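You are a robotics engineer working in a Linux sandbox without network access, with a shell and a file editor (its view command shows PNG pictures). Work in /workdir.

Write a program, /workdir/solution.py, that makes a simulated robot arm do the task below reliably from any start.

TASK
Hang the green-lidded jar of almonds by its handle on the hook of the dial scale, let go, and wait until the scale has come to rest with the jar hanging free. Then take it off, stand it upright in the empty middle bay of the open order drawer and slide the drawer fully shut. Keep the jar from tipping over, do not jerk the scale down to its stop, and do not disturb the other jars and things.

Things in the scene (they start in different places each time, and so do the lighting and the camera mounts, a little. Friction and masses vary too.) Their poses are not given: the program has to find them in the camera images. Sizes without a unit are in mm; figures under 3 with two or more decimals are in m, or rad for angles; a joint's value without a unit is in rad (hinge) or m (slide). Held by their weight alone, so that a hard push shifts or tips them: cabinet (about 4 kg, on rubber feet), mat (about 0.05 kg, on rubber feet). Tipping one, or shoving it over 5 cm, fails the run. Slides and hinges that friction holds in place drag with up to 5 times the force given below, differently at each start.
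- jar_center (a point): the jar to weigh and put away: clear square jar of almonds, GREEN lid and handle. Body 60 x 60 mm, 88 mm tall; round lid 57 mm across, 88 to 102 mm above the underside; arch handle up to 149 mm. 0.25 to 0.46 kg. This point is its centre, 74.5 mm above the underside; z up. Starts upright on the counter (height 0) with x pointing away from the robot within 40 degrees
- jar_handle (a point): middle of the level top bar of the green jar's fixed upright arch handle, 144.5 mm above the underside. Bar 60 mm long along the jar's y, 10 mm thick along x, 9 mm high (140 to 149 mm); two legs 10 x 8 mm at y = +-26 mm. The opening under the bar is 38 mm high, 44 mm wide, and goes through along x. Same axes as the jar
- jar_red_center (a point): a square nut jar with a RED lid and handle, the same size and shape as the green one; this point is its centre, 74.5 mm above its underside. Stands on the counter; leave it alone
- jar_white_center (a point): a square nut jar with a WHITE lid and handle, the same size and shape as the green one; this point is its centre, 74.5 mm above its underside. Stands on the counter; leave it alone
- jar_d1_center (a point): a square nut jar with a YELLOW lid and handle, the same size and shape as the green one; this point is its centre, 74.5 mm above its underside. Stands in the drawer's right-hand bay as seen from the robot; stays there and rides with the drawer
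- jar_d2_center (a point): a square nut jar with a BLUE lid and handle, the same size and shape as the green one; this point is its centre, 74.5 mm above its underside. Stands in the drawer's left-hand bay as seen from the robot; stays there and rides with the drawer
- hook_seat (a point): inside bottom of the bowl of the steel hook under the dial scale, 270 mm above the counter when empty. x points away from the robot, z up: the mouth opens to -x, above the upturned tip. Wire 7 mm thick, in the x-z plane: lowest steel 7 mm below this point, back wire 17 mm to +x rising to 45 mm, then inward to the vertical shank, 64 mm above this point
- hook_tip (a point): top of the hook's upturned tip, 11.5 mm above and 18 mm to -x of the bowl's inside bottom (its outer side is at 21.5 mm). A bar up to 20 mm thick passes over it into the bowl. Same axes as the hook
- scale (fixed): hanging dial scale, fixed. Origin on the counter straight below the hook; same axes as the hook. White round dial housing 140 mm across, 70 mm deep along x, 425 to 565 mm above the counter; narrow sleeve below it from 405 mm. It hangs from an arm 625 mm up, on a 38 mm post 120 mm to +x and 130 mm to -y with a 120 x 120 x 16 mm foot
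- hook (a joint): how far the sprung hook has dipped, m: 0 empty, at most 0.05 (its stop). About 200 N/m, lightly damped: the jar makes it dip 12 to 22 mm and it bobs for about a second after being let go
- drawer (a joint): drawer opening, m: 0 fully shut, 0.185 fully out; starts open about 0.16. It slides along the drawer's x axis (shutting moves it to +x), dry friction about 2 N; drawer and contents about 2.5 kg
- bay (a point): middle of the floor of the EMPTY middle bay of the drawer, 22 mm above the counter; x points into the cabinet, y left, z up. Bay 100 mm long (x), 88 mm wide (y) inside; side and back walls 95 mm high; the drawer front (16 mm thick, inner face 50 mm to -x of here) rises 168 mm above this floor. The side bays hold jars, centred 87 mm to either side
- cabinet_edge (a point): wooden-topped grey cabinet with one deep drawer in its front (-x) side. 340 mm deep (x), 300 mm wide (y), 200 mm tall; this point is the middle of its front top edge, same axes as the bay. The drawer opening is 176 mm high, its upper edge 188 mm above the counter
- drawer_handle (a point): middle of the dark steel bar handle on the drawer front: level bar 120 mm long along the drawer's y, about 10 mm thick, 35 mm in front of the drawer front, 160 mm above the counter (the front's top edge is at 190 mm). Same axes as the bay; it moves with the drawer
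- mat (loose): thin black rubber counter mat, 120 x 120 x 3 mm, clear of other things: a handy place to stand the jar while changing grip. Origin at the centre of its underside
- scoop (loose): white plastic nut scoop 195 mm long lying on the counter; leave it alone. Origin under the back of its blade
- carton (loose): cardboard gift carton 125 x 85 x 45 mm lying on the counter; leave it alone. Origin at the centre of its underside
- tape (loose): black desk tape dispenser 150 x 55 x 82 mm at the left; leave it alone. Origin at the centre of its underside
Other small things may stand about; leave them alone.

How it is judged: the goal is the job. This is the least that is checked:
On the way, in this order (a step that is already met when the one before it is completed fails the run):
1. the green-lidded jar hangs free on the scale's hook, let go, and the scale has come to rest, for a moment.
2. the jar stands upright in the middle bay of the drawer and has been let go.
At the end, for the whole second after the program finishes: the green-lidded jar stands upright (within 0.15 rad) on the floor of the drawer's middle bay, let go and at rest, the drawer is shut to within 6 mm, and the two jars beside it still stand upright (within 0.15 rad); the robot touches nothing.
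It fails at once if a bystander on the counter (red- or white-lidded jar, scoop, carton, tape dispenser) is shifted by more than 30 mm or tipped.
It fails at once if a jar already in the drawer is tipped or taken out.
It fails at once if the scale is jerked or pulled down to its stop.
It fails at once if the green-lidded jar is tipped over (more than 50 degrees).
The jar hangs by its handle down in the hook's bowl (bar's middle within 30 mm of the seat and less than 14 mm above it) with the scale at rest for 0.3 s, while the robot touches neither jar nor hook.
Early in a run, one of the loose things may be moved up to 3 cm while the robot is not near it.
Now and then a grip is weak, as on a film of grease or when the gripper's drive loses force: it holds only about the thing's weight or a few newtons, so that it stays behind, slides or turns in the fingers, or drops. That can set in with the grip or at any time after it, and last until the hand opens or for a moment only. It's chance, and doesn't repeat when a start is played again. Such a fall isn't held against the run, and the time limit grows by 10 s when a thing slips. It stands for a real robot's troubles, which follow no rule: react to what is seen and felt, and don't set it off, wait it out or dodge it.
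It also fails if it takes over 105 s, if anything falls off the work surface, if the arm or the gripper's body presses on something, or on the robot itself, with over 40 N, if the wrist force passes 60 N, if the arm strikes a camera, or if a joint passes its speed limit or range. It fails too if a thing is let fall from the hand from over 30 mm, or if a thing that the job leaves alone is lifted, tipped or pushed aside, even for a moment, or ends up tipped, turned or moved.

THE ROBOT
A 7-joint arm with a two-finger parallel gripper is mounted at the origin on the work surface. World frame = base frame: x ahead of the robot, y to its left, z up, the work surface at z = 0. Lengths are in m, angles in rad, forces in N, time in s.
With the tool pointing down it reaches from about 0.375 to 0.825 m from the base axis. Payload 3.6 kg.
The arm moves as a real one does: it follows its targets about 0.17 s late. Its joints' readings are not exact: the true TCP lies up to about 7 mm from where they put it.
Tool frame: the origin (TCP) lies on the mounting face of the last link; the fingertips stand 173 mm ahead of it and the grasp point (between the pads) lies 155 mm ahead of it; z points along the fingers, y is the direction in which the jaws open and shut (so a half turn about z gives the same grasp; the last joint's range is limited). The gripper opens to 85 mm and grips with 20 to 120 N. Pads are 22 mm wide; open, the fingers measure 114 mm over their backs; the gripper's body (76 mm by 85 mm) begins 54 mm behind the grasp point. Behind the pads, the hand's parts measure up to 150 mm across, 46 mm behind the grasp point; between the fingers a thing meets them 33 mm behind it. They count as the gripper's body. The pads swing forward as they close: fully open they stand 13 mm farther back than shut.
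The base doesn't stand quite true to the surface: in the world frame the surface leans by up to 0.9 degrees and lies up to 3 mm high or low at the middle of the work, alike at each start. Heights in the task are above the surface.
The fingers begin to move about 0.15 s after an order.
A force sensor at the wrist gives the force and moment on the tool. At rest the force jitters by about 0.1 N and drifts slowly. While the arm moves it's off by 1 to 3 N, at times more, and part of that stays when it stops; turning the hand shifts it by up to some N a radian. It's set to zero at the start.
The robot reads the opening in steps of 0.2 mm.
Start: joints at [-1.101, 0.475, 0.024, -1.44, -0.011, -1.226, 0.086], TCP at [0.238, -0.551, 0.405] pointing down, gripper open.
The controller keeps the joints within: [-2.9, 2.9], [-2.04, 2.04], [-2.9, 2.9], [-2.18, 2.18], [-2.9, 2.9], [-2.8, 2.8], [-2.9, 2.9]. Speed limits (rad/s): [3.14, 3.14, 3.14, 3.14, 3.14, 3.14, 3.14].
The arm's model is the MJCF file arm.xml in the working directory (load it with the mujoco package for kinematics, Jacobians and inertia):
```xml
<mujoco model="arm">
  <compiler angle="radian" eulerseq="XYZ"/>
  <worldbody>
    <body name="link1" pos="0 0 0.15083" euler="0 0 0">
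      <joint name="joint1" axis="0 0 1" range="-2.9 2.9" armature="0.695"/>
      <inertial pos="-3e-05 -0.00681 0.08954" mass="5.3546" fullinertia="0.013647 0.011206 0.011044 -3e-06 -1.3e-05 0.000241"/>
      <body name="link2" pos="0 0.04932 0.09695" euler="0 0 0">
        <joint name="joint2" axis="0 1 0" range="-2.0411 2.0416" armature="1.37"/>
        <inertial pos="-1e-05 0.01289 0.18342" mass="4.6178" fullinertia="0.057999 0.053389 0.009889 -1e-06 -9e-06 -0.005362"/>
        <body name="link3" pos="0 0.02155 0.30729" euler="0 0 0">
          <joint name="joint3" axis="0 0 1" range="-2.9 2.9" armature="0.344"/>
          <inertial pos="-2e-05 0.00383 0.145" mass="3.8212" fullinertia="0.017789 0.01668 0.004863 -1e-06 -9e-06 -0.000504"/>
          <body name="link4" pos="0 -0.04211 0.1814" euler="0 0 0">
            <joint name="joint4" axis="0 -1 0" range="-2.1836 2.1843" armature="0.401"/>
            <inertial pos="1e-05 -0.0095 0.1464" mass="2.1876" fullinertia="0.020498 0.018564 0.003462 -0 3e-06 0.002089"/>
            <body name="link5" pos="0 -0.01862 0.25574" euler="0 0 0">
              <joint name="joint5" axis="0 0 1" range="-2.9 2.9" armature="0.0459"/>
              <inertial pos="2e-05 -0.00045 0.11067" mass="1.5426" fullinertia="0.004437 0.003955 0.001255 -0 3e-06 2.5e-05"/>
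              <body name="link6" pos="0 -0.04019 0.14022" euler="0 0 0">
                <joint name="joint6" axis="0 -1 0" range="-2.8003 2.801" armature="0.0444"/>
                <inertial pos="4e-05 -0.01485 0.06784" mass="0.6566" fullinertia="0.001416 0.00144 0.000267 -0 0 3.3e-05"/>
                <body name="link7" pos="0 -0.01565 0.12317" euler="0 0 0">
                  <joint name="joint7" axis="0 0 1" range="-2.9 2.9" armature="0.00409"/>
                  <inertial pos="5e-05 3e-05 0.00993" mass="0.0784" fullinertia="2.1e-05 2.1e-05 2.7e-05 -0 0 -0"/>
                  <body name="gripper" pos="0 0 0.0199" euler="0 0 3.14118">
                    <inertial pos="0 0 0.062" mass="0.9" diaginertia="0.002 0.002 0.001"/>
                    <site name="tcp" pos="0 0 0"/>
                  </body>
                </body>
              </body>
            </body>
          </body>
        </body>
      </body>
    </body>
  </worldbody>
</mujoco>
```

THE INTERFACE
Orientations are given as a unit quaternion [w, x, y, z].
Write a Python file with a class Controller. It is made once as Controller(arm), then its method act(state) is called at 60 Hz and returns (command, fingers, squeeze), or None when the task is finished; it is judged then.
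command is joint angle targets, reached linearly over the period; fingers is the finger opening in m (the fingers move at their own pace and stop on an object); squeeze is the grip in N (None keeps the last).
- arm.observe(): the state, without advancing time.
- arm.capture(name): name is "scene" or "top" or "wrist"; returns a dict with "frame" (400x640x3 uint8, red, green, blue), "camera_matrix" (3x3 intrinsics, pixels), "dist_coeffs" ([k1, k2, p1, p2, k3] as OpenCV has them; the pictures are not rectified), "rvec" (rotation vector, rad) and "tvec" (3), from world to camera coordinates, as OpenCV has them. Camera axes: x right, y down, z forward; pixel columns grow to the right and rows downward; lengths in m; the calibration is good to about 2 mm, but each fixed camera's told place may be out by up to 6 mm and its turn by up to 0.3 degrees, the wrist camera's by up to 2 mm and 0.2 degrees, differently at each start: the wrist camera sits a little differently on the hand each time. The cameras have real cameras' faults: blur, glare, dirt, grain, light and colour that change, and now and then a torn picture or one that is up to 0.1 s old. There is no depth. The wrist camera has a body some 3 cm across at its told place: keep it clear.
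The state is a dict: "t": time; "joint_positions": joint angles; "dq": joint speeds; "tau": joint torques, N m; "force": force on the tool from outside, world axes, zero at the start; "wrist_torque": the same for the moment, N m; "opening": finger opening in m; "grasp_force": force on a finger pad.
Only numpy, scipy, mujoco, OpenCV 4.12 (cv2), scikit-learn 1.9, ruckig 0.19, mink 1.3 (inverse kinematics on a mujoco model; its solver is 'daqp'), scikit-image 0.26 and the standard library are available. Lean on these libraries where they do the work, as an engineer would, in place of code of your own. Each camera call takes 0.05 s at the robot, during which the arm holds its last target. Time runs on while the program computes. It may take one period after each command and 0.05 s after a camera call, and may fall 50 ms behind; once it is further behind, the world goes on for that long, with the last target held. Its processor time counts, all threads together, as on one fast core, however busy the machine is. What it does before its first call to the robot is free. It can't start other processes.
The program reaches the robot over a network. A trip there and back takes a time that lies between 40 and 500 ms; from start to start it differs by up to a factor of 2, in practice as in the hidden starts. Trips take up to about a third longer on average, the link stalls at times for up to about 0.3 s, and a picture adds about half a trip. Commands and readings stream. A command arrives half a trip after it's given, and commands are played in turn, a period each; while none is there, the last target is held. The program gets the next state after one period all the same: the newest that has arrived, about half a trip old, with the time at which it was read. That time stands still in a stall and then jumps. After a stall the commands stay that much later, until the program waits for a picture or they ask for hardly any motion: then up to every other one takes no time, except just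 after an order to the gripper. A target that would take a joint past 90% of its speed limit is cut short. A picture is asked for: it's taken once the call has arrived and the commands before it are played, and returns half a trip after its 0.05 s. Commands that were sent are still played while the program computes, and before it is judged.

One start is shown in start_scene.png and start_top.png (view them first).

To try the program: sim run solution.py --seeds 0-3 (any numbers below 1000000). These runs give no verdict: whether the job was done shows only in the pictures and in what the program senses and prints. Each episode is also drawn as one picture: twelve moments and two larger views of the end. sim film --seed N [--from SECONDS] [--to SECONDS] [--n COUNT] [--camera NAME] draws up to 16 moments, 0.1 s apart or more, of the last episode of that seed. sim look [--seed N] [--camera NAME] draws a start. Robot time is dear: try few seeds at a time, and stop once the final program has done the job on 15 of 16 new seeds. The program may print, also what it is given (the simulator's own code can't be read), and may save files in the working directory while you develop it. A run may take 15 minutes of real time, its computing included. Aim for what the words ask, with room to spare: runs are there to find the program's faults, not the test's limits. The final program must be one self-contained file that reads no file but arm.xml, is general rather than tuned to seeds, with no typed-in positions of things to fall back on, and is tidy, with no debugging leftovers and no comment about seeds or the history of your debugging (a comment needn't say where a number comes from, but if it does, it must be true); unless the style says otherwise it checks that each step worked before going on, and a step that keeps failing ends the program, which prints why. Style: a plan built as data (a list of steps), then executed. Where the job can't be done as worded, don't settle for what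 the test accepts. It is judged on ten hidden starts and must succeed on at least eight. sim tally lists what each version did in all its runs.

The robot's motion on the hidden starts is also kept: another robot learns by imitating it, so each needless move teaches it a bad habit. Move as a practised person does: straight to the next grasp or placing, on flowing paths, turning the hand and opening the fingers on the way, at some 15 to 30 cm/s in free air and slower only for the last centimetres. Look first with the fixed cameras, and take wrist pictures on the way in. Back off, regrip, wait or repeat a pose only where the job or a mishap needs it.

View /workdir/start_scene.png

View /workdir/start_top.png

```bash
cd /workdir; ls -la; cat arm.xml | head -5; sim --help; sim run --help; sim look --help; sim film --help; nproc; python -V
```

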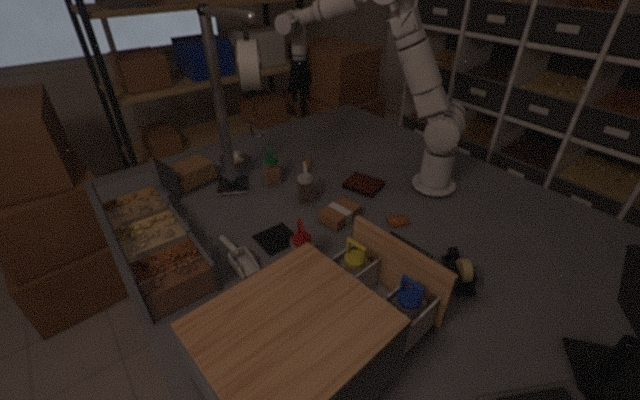

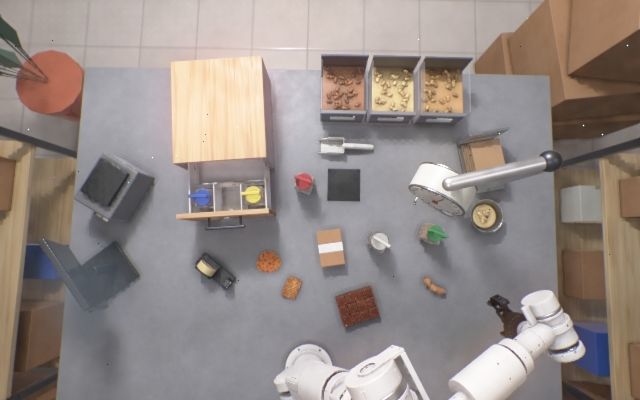

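```text
total 756
drwxr-xr-x  3 agent agent   4096 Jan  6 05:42 .
drwxr-xr-x 23 root  root    4096 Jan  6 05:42 ..
-rw-r--r--  1 agent agent   2417 Jan  1  1970 arm.xml
drwxr-xr-x  2 agent agent   4096 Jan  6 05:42 pics
-rw-r--r--  1 agent agent 460962 Jan  1  1970 start_scene.png
-rw-r--r--  1 agent agent 294097 Jan  1  1970 start_top.png
<mujoco model="arm">
  <compiler angle="radian" eulerseq="XYZ"/>
  <worldbody>
    <body name="link1" pos="0 0 0.15083" euler="0 0 0">
      <joint name="joint1" axis="0 0 1" range="-2.9 2.9" armature="0.695"/>
usage: sim [-h] {run,look,film,tally} ...

positional arguments:
  {run,look,film,tally}

options:
  -h, --help            show this help message and exit
usage: sim run [-h] [--seeds SEEDS] [--film] program

positional arguments:
  program

options:
  -h, --help     show this help message and exit
  --seeds SEEDS
  --film
usage: sim look [-h] [--seed SEED] [--camera CAMERA]

options:
  -h, --help       show this help message and exit
  --seed SEED
  --camera CAMERA
usage: sim film [-h] [--seed SEED] [--from START] [--to STOP] [--n N]
                [--camera CAMERA]

options:
  -h, --help       show this help message and exit
  --seed SEED
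  --from START
  --to STOP
  --n N
  --camera CAMERA
4
Python 3.13.15
```

```bash
cd /workdir; mkdir -p data; cat > grab.py <<'E'
import numpy as np, pickle, time, os
class Controller:
    def __init__(s, arm):
        s.arm=arm
    def act(s, st):
        d={'st':st}
        for n in ['top','scene','wrist','top','scene','top','scene']:
            c=s.arm.capture(n); d.setdefault(n,[]).append(c); print(n, s.arm.observe()['t'])
        for n in ['top','scene','wrist']:
            print(n,{k:v for k,v in d[n][0].items() if k!='frame'})
        print(st)
        pickle.dump(d,open('data/g_%d.pkl'%(time.time()*1000),'wb'))
        return None
E
time sim run grab.py --seeds 0-1; time sim look --seed 2; ls pics data
```

```text
seed 0: ran (3.22 s)
  peaks (forces smoothed over 0.04 s; joint_speed as a share of its limit): {'wrist_N': 0.59, 'joint_speed': 0.0}
  printed:
    top 0.2
    scene 0.475
    wrist 0.75
    top 1.025
    scene 1.2917
    top 1.5667
    scene 1.85
    top {'camera_matrix': array([[360.225     ,   0.        , 321.23333333],
           [  0.        , 359.85833333, 200.35      ],
           [  0.        ,   0.        ,   1.        ]]), 'dist_coeffs': array([-5.334e-02,  6.130e-02,  9.000e-05,  2.300e-04, -2.032e-02]), 'rvec': array([ 2.15232923, -2.16886196,  0.1164207 ]), 'tvec': array([-0.02675149,  0.58675657,  1.24974856])}
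    scene {'camera_matrix': array([[358.16666667,   0.        , 320.33333333],
           [  0.        , 358.        , 199.83333333],
           [  0.        ,   0.        ,   1.        ]]), 'dist_coeffs': array([-0.028 ,  0.0185,  0.    ,  0.    ,  0.    ]), 'rvec': array([ 0.77547883,  2.47828299, -1.22821684]), 'tvec': array([ 0.46473292, -0.05158826,  1.40764218])}
    wrist {'camera_matrix': array([[359.67777778,   0.        , 319.5       ],
           [  0.        , 360.96666667, 199.5       ],
           [  0.        ,   0.        ,   1.        ]]), 'dist_coeffs': array([-0.06029,  0.06   ,  0.     ,  0.     ,  0.     ]), 'rvec': array([-0.62554492,  2.98209945,  0.46558422]), 'tvec': array([0.02851429, 0.53182553, 0.55964212])}
    {'t': 0.0, 'joint_positions': array([-1.09726054,  0.47922794,  0.02641538, -1.44042703, -0.0082069 ,
           -1.22487338,  0.08674739]), 'dq': array([ 2.38034131e-03, -8.08412687e-04,  3.27186450e-04,  6.10862432e-04,
           -4.73196186e-05,  3.79950707e-03,  4.60308195e-04]), 'tau': array([-7.98857465e-01, -3.66148971e+01, -2.50110334e+00,  1.90024333e+01,
           -1.21226887e+00,  1.11594894e-01,  4.16155303e-03]), 'force': array([0., 0., 0.]), 'wrist_torque': array([-0.00302423, -0.00195618, -0.00454892]), 'grasp_force': 0.0, 'opening': 0.08547}
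seed 1: ran (3.19 s)
  peaks (forces smoothed over 0.04 s; joint_speed as a share of its limit): {'wrist_N': 0.59, 'joint_speed': 0.0}
  printed:
    top 0.2
    scene 0.4667
    wrist 0.7333
    top 1.0083
    scene 1.275
    top 1.5417
    scene 1.8167
    top {'camera_matrix': array([[360.225     ,   0.        , 321.23333333],
           [  0.        , 359.85833333, 200.35      ],
           [  0.        ,   0.        ,   1.        ]]), 'dist_coeffs': array([-5.334e-02,  6.130e-02,  9.000e-05,  2.300e-04, -2.032e-02]), 'rvec': array([ 2.13198403, -2.17711743,  0.12183174]), 'tvec': array([-0.00587934,  0.5814783 ,  1.26837554])}
    scene {'camera_matrix': array([[358.16666667,   0.        , 320.33333333],
           [  0.        , 358.        , 199.83333333],
           [  0.        ,   0.        ,   1.        ]]), 'dist_coeffs': array([-0.028 ,  0.0185,  0.    ,  0.    ,  0.    ]), 'rvec': array([ 0.79972585,  2.45326337, -1.23647648]), 'tvec': array([ 0.45712731, -0.06030324,  1.3803858 ])}
    wrist {'camera_matrix': array([[359.67777778,   0.        , 319.5       ],
           [  0.        , 360.96666667, 199.5       ],
           [  0.        ,   0.        ,   1.        ]]), 'dist_coeffs': array([-0.06029,  0.06   ,  0.     ,  0.     ,  0.     ]), 'rvec': array([-0.62551543,  2.98210257,  0.46558381]), 'tvec': array([0.02851057, 0.53182461, 0.55964261])}
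    {'t': 0.0, 'joint_positions': array([-1.09724919,  0.47923834,  0.02639956, -1.44043832, -0.00820369,
           -1.22484338,  0.08672497]), 'dq': array([ 2.66095257e-03, -9.57605767e-05,  3.98830525e-03,  2.27094484e-03,
            1.93558972e-04,  2.34291560e-03,  1.01007679e-03]), 'tau': array([-7.98259610e-01, -3.66104484e+01, -2.49896473e+00,  1.90077289e+01,
           -1.20830610e+00,  1.13303472e-01,  4.09189974e-03]), 'force': array([0., 0., 0.]), 'wrist_torque': array([ 0.00448892, -0.01027043,  0.00303861]), 'grasp_force': 0.0, 'opening': 0.08547}
2 run
picture: /workdir/pics/look_1.png
data:
g_1799214160163.pkl
g_1799214160172.pkl

pics:
look_1.png

real	0m9.732s
user	0m0.026s
sys	0m0.004s

real	0m4.880s
user	0m0.022s
sys	0m0.012s
```

```bash
cd /workdir; cat > v.py <<'E'
import pickle,glob,cv2,numpy as np,mujoco
np.set_printoptions(precision=4,suppress=True)
m=mujoco.MjModel.from_xml_path('arm.xml');d=mujoco.MjData(m)
for i,f in enumerate(sorted(glob.glob('data/g_*'))):
    D=pickle.load(open(f,'rb'))
    d.qpos[:]=D['st']['joint_positions'];mujoco.mj_forward(m,d)
    R=d.site_xmat[0].reshape(3,3);p=d.site_xpos[0]
    print(p,R)
    for n in ['top','scene','wrist']:
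        c=D[n][0];Rc=cv2.Rodrigues(c['rvec'])[0];C=-Rc.T@c['tvec'];print(n,C,Rc[2])
        if n=='wrist':print(R.T@(C-p));print(R.T@Rc.T)
    ims=[cv2.resize(D[n][0]['frame'][...,::-1],None,fx=1.5,fy=1.5,interpolation=cv2.INTER_CUBIC) for n in ['top','scene','wrist']]
    cv2.imwrite(f'pics/g{i}.png',np.vstack([np.hstack(ims[:2]),np.hstack([ims[2],ims[2]*0])]))
E
python v.py
```

View /workdir/pics/g0.png

View /workdir/pics/g1.png

View /workdir/pics/look_1.png

```text
[ 0.2427 -0.5496  0.4021] [[ 0.4018 -0.9157  0.0026]
 [-0.9157 -0.4018  0.0046]
 [-0.0031 -0.0042 -1.    ]]
top [ 0.4417 -0.0377  1.3078] [ 0.1129  0.005  -0.9936]
scene [1.0411 0.6791 0.8093] [-0.456  -0.6527 -0.605 ]
wrist [ 0.2963 -0.6091  0.3716] [-0.1185  0.28   -0.9527]
[ 0.0761 -0.0251  0.0304]
[[-0.0005 -0.9536 -0.301 ]
 [ 1.     -0.0006  0.    ]
 [-0.0002 -0.301   0.9536]]
[ 0.2427 -0.5496  0.4021] [[ 0.4018 -0.9157  0.0026]
 [-0.9157 -0.4018  0.0046]
 [-0.0031 -0.0042 -1.    ]]
top [ 0.4231 -0.0276  1.3294] [ 0.1213  0.0073 -0.9926]
scene [1.0448 0.6557 0.7724] [-0.4741 -0.6492 -0.5948]
wrist [ 0.2963 -0.6091  0.3716] [-0.1185  0.28   -0.9527]
[ 0.0761 -0.0251  0.0304]
[[-0.0006 -0.9536 -0.301 ]
 [ 1.     -0.0006  0.    ]
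 [-0.0002 -0.301   0.9536]]
```

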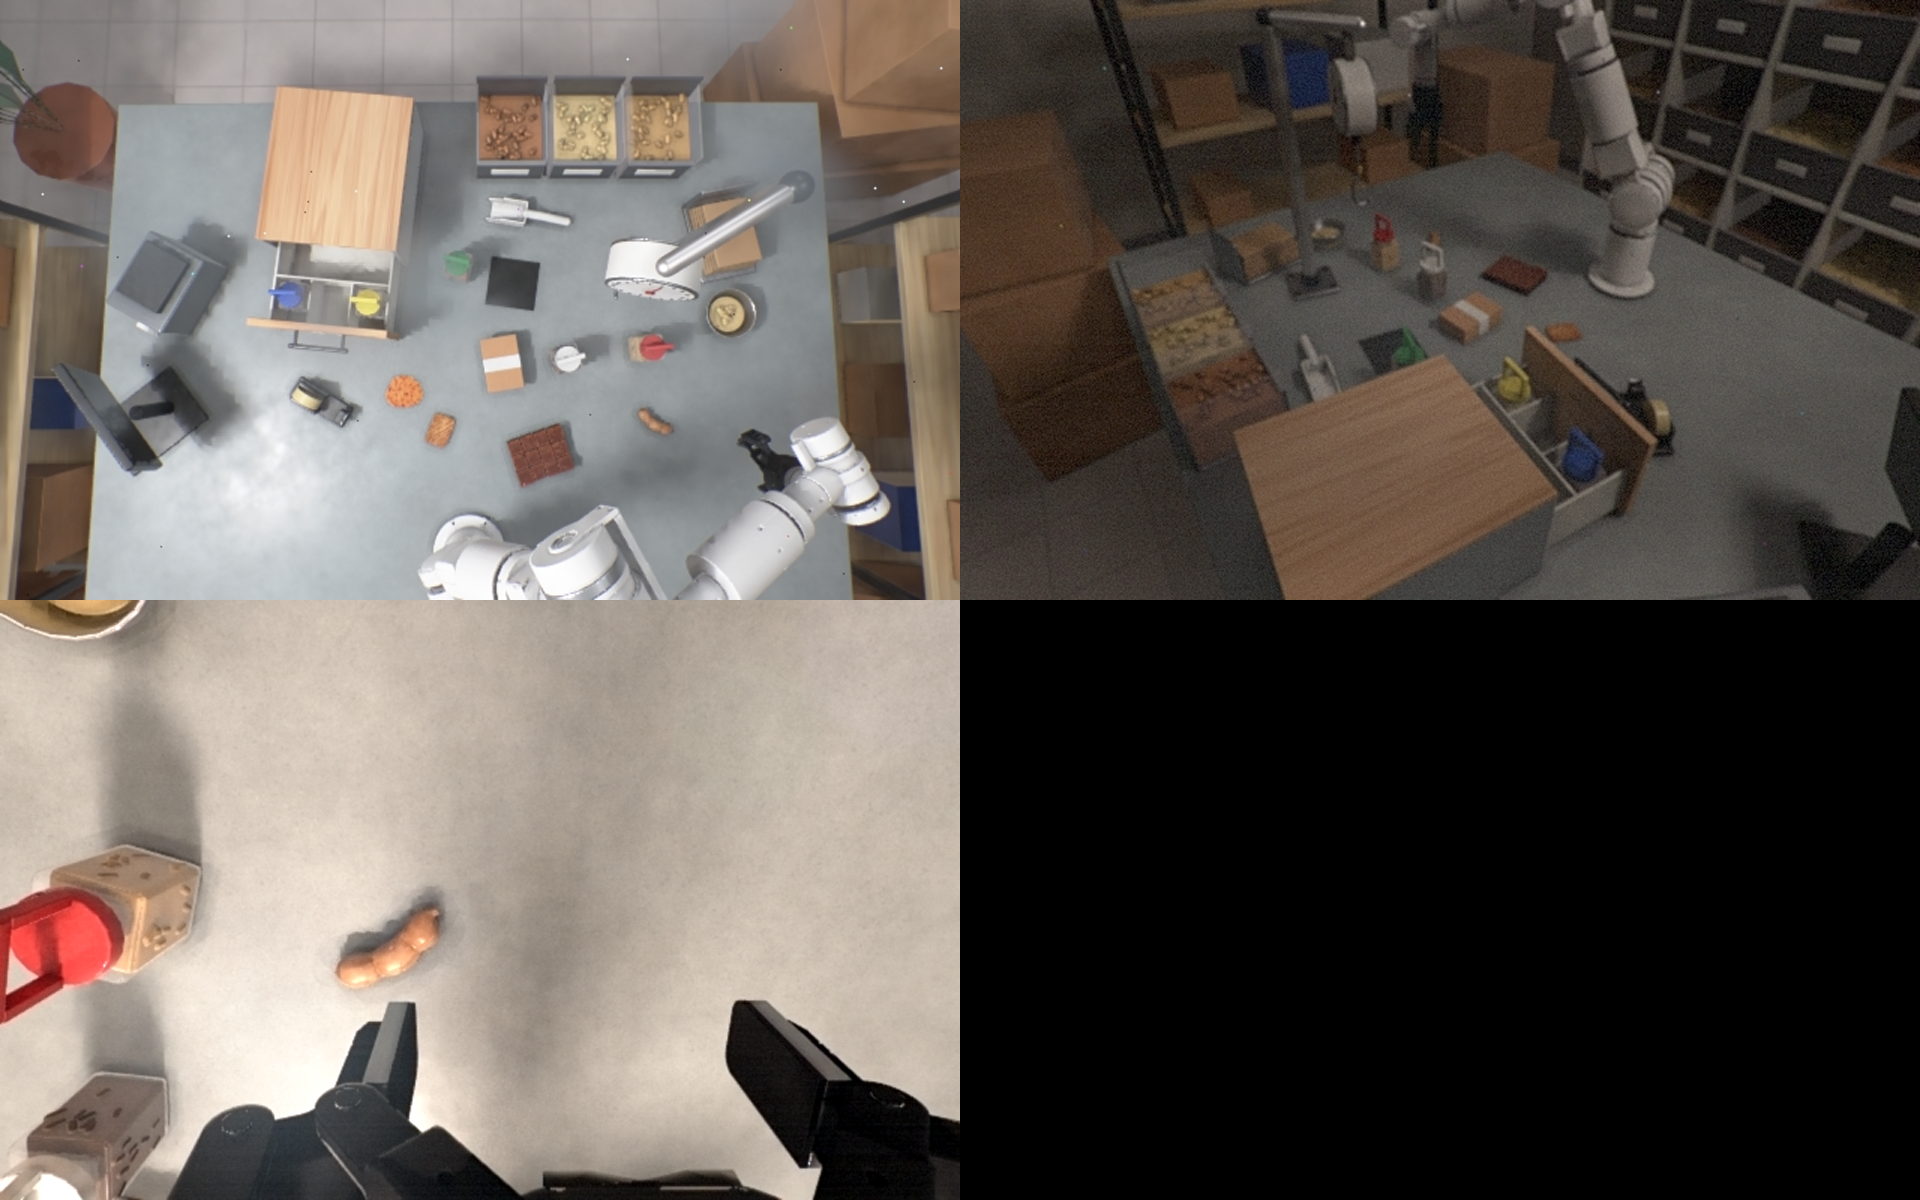

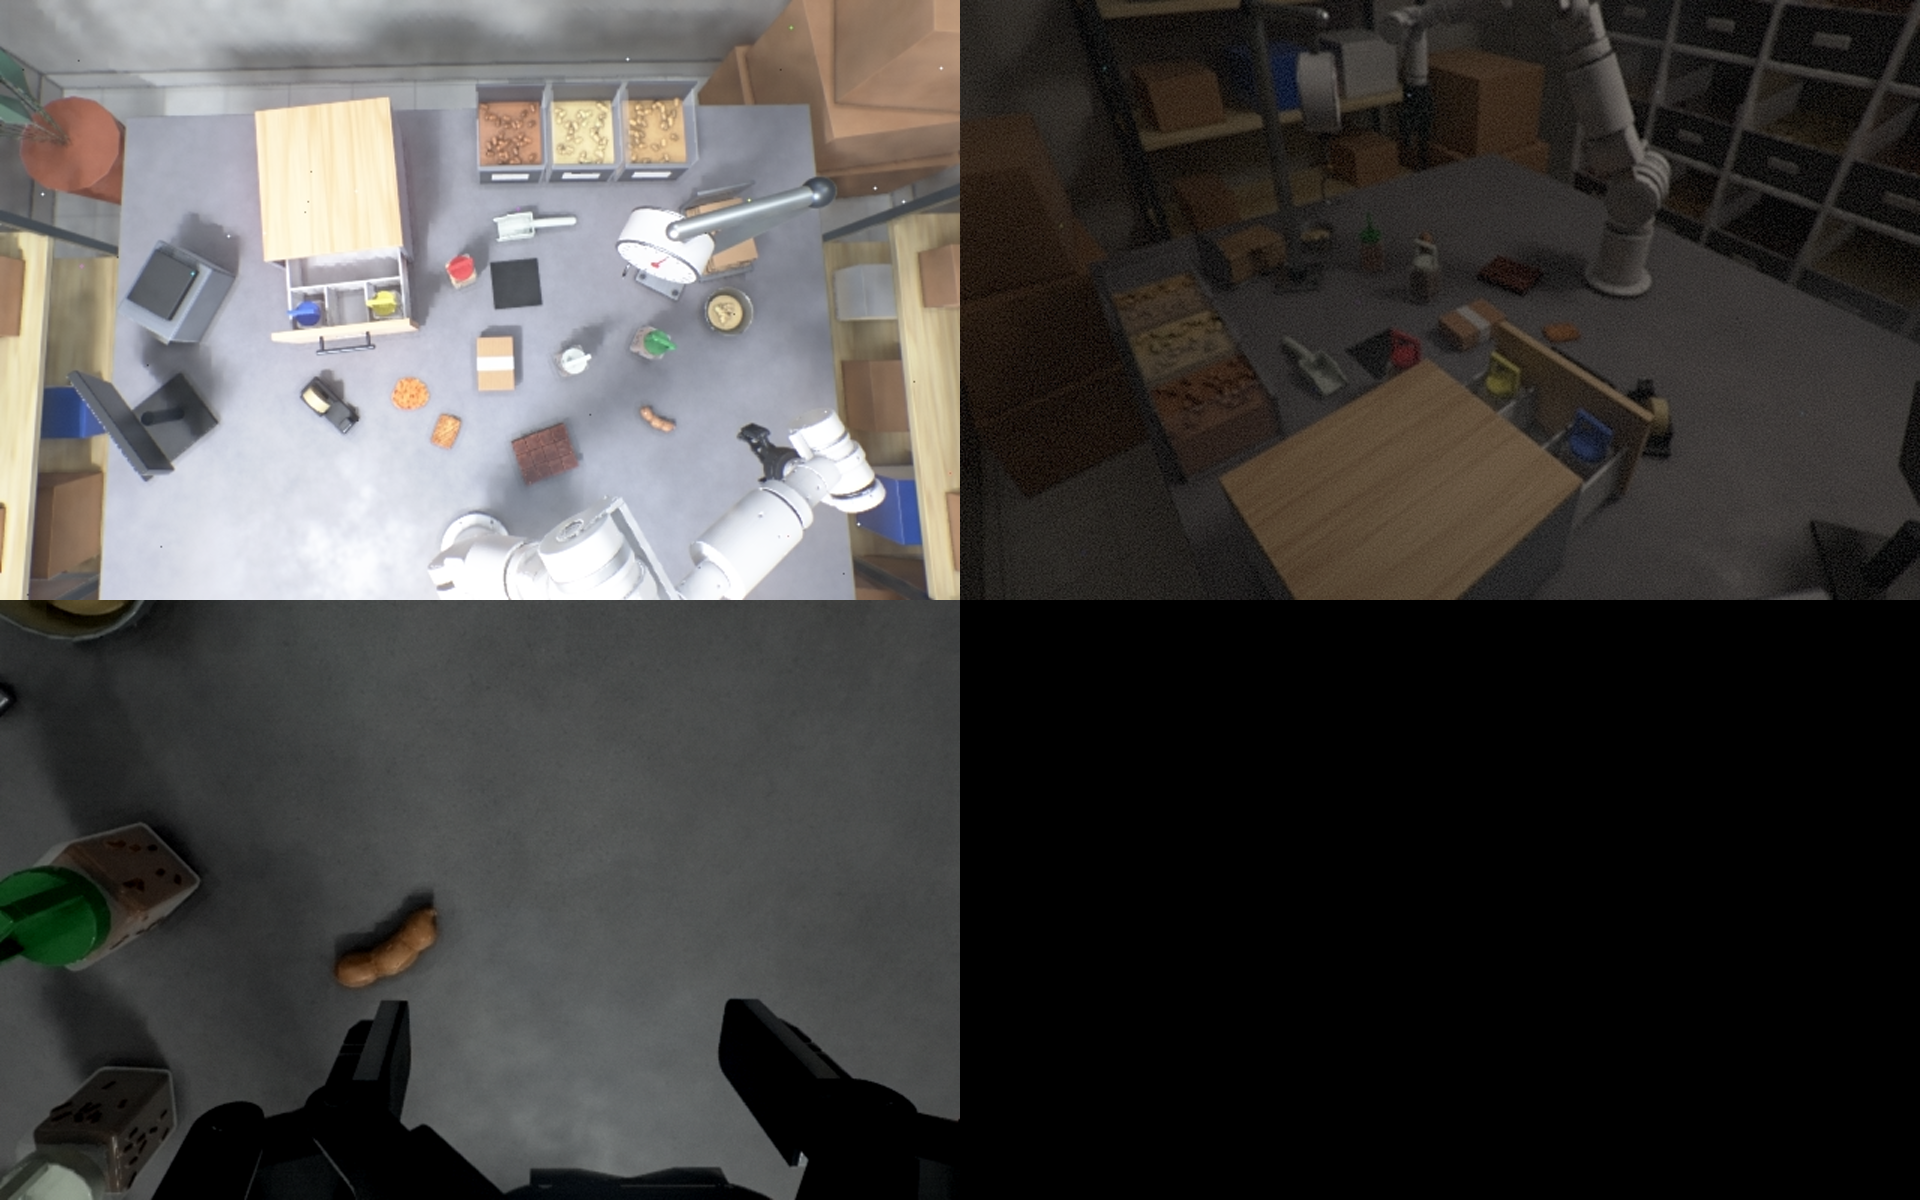

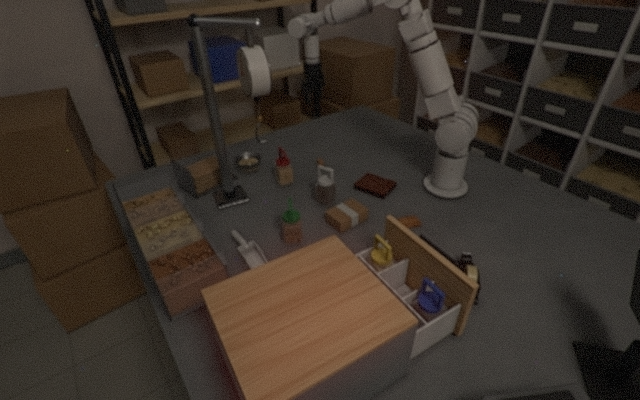

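```bash
cd /workdir; cat > grab.py <<'E'
import numpy as np, pickle, time, os
class Controller:
    def __init__(s, arm):
        s.arm=arm
    def act(s, st):
        d={'st':st}
        for n in ['top','scene','top','scene']:
            c=s.arm.capture(n); d.setdefault(n,[]).append(c)
        k='%d'%(time.time()*1000)
        print(k, s.arm.observe()['t'], st['joint_positions'])
        pickle.dump(d,open('data/g_%s.pkl'%k,'wb'))
        return None
E
sim run grab.py --seeds 2-15 | grep -v peaks | grep -v printed
cat > v.py <<'E'
import pickle,glob,cv2,numpy as np
fs=sorted(glob.glob('data/g_*'))
for n,sl in [('top',np.s_[20:320,140:600]),('scene',np.s_[0:380,140:500])]:
    ims=[pickle.load(open(f,'rb'))[n][0]['frame'][...,::-1][sl] for f in fs]
    if n=='scene': ims=[np.clip(i*1.8,0,255).astype(np.uint8) for i in ims]
    cv2.imwrite(f'pics/all_{n}.png',np.vstack([np.hstack(ims[i:i+4]) for i in range(0,16,4)]))
E
python v.py
```

View /workdir/pics/all_top.png

View /workdir/pics/all_scene.png

```text
seed 2: ran (2.02 s)
    1799214306914 0.6833 [-1.09723393  0.47923873  0.02640686 -1.44042809 -0.00821603 -1.22483428
      0.08673253]
seed 3: ran (2.31 s)
    1799214308472 0.9417 [-1.09724493  0.47923668  0.02639553 -1.44042938 -0.00818842 -1.22484935
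      0.08673611]
seed 4: ran (2.1 s)
    1799214308257 0.75 [-1.09724652  0.47923881  0.02640365 -1.44042028 -0.00820132 -1.22485013
      0.08671149]
seed 5: ran (2.23 s)
    1799214308574 0.875 [-1.09724407  0.47922679  0.02640071 -1.44044668 -0.00819917 -1.22486438
      0.08670805]
seed 6: ran (2.14 s)
    1799214315707 0.7917 [-1.09726156  0.47922492  0.0264003  -1.44043425 -0.0082198  -1.22483624
      0.08672768]
seed 7: ran (2.18 s)
    1799214317140 0.825 [-1.0972574   0.4792392   0.02639788 -1.44045103 -0.00820123 -1.22486071
      0.08672709]
seed 8: ran (2.31 s)
    1799214317114 0.9417 [-1.09724848  0.4792314   0.02638008 -1.4404217  -0.00819346 -1.22483269
      0.08673803]
seed 9: ran (2.27 s)
    1799214317596 0.9083 [-1.09723483  0.47922234  0.02641835 -1.44040784 -0.00821924 -1.22484183
      0.08673194]
seed 10: ran (2.46 s)
    1799214324950 1.075 [-1.09724934  0.47925014  0.02640055 -1.44042117 -0.00819808 -1.22485876
      0.08671987]
seed 11: ran (2.07 s)
    1799214325812 0.7167 [-1.09723548  0.47923449  0.02638458 -1.44045807 -0.0081978  -1.22483388
      0.086728  ]
seed 12: ran (2.11 s)
    1799214325875 0.7583 [-1.09723946  0.4792391   0.02639444 -1.44043478 -0.00819677 -1.2248466
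      0.08675418]
seed 13: ran (2.41 s)
    1799214326839 1.0333 [-1.0972447   0.47923171  0.02640688 -1.4404222  -0.00820325 -1.22485489
      0.08672968]
seed 14: ran (2.28 s)
    1799214333069 0.9167 [-1.09726219  0.47924129  0.02637381 -1.4404304  -0.00817099 -1.22484665
      0.08673399]
seed 15: ran (2.07 s)
    1799214333558 0.725 [-1.09726224  0.47923436  0.0263919  -1.44042452 -0.00820693 -1.2248458
      0.08673146]
14 run
```

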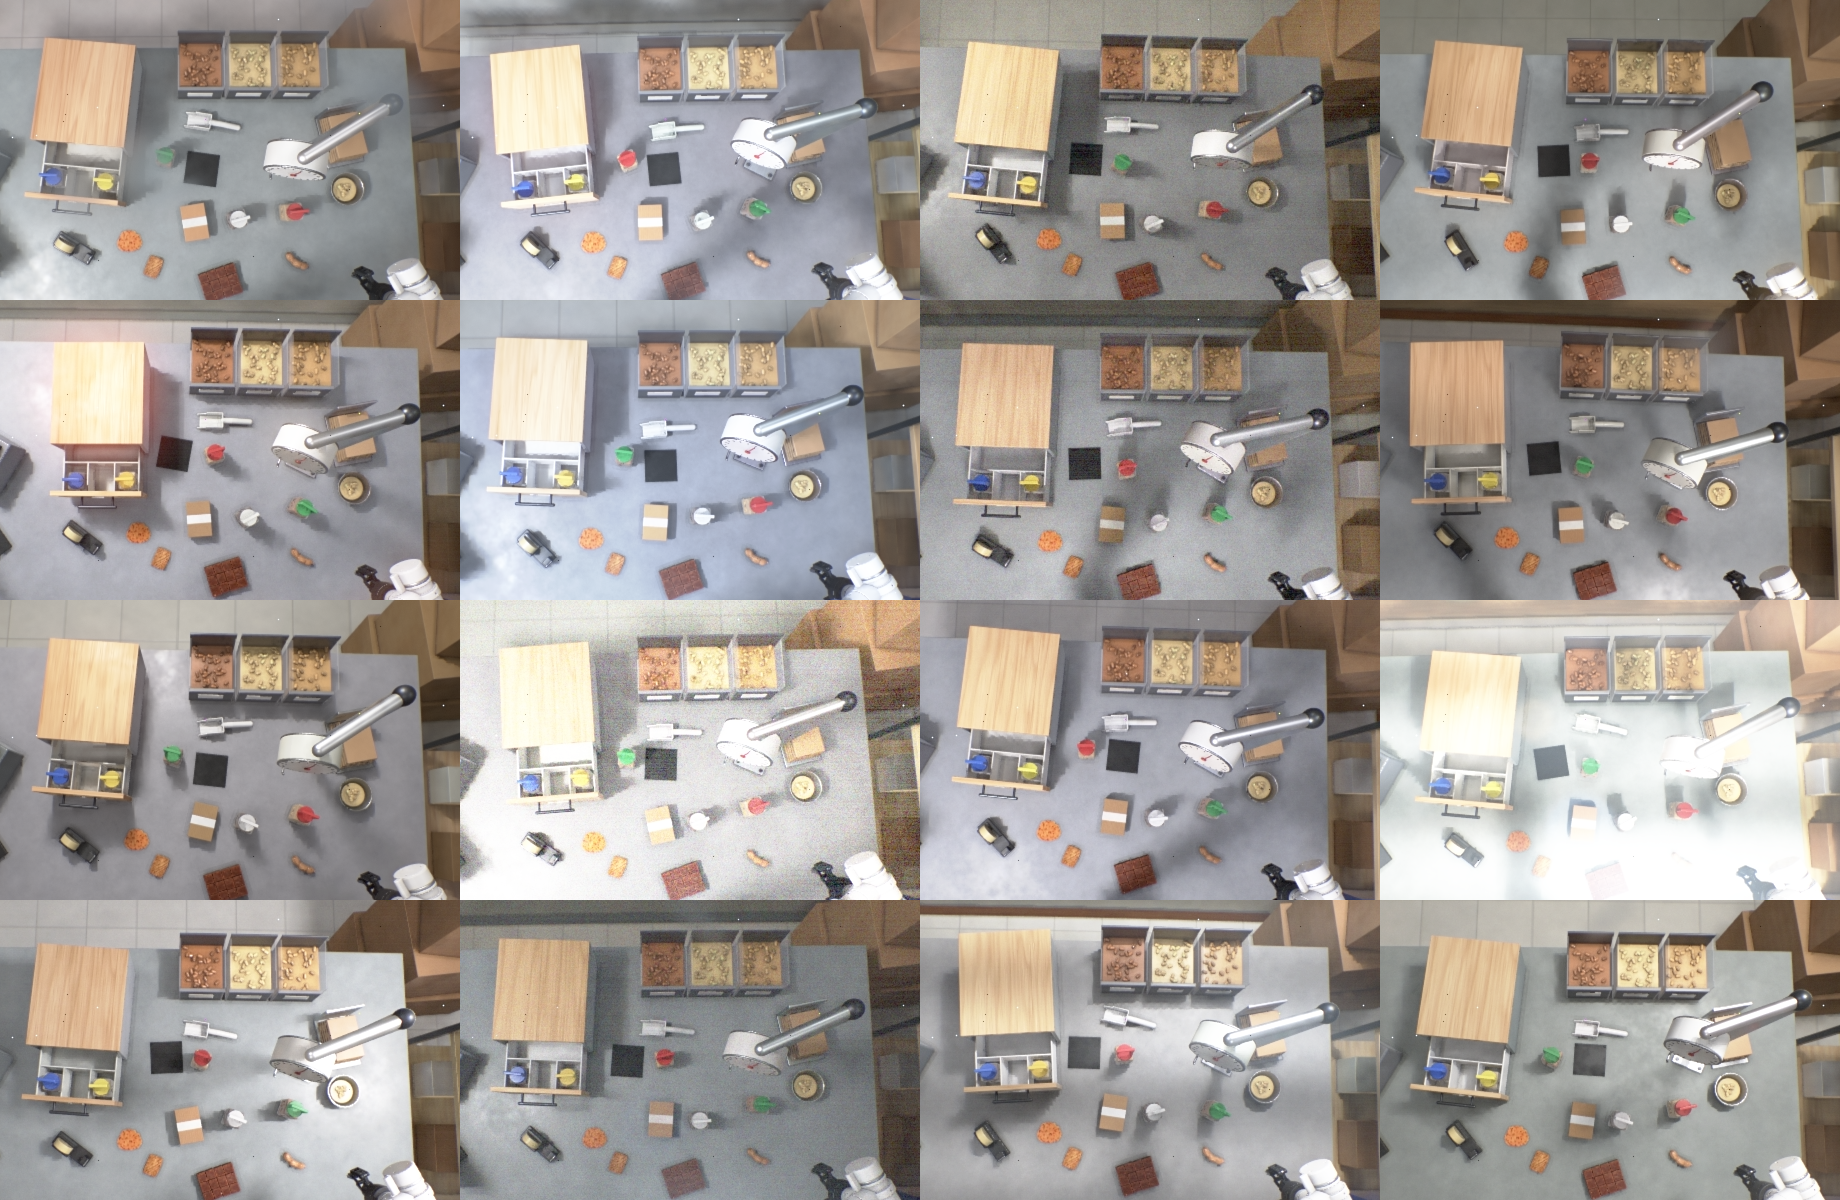

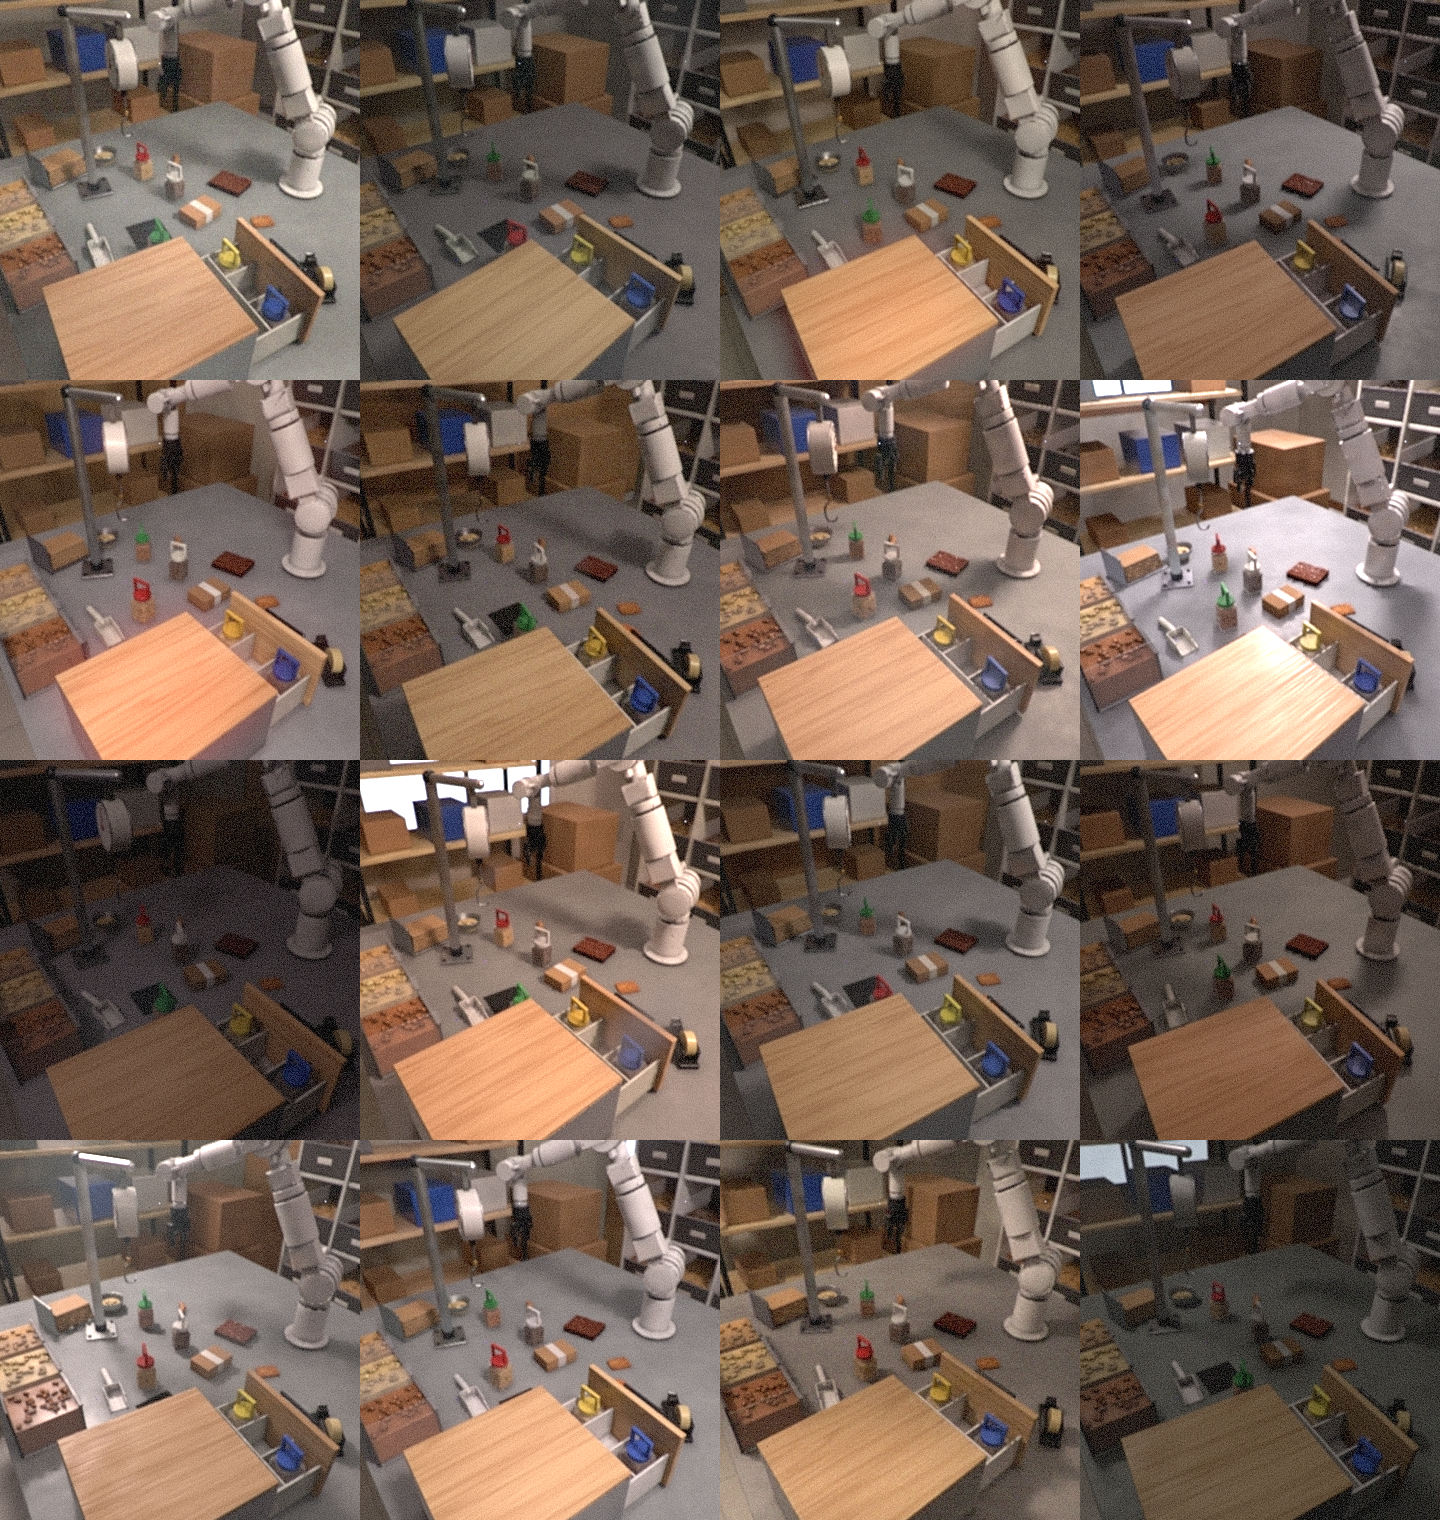

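```bash
cd /workdir; cat > v.py <<'E'
import pickle,glob,cv2,numpy as np
np.set_printoptions(precision=3,suppress=True)
fs=sorted(glob.glob('data/g_*'))
D=[pickle.load(open(f,'rb')) for f in fs]
z=lambda im,s:cv2.resize(im[...,::-1],None,fx=s,fy=s,interpolation=cv2.INTER_CUBIC)
a=np.hstack([z(D[i]['top'][0]['frame'][90:260,390:570],3.5) for i in (1,3,11)])
b=np.hstack([z(D[i]['top'][0]['frame'][120:260,150:330],3.5) for i in (1,3,11)])
cv2.imwrite('pics/z.png',np.vstack([a,b]))
def bp(c,uv,h):
    R=cv2.Rodrigues(c['rvec'])[0];C=-R.T@c['tvec']
    x=cv2.undistortPoints(np.array([[uv]],float),c['camera_matrix'],c['dist_coeffs'])[0,0]
    d=R.T@np.r_[x,1];return C+d*(h-C[2])/d[2]
c=D[0]['top'][0]
for n,uv,h in [('green',(459,263),.12),('mat',(512,283),0),('white',(569,358),.12),('red',(655,348),.12),('carton',(502,362),.045),('yel',(368,301),.14),('blue',(288,294),.14),('armend',(664,267),.625),('ball',(797,186),.625),('cabFR',(396,250),.2),('cabFL',(257,237),.2),('scoop',(520,213),.02),('bowl',(731,312),.04),('tape',(322,400),.05)]:
    p=bp(c,np.array(uv)/1.5,h);print(n,p,np.hypot(*p[:2]).round(3),np.degrees(np.arctan2(p[1],p[0])).round(1))
E
python v.py
```

View /workdir/pics/z.png

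```text
green [0.661 0.019 0.12 ] 0.662 1.6
mat [ 0.633 -0.105  0.   ] 0.642 -9.4
white [ 0.448 -0.221  0.12 ] 0.5 -26.3
red [ 0.469 -0.411  0.12 ] 0.623 -41.3
carton [ 0.441 -0.077  0.045] 0.448 -9.9
yel [0.575 0.217 0.14 ] 0.615 20.6
blue [0.592 0.394 0.14 ] 0.711 33.6
armend [ 0.561 -0.269  0.625] 0.622 -25.6
ball [ 0.668 -0.45   0.625] 0.805 -34.0
cabFR [0.675 0.147 0.2  ] 0.691 12.3
cabFL [0.707 0.442 0.2  ] 0.834 32.0
scoop [ 0.803 -0.126  0.02 ] 0.813 -8.9
bowl [ 0.554 -0.621  0.04 ] 0.832 -48.3
tape [0.356 0.34  0.05 ] 0.492 43.7
```

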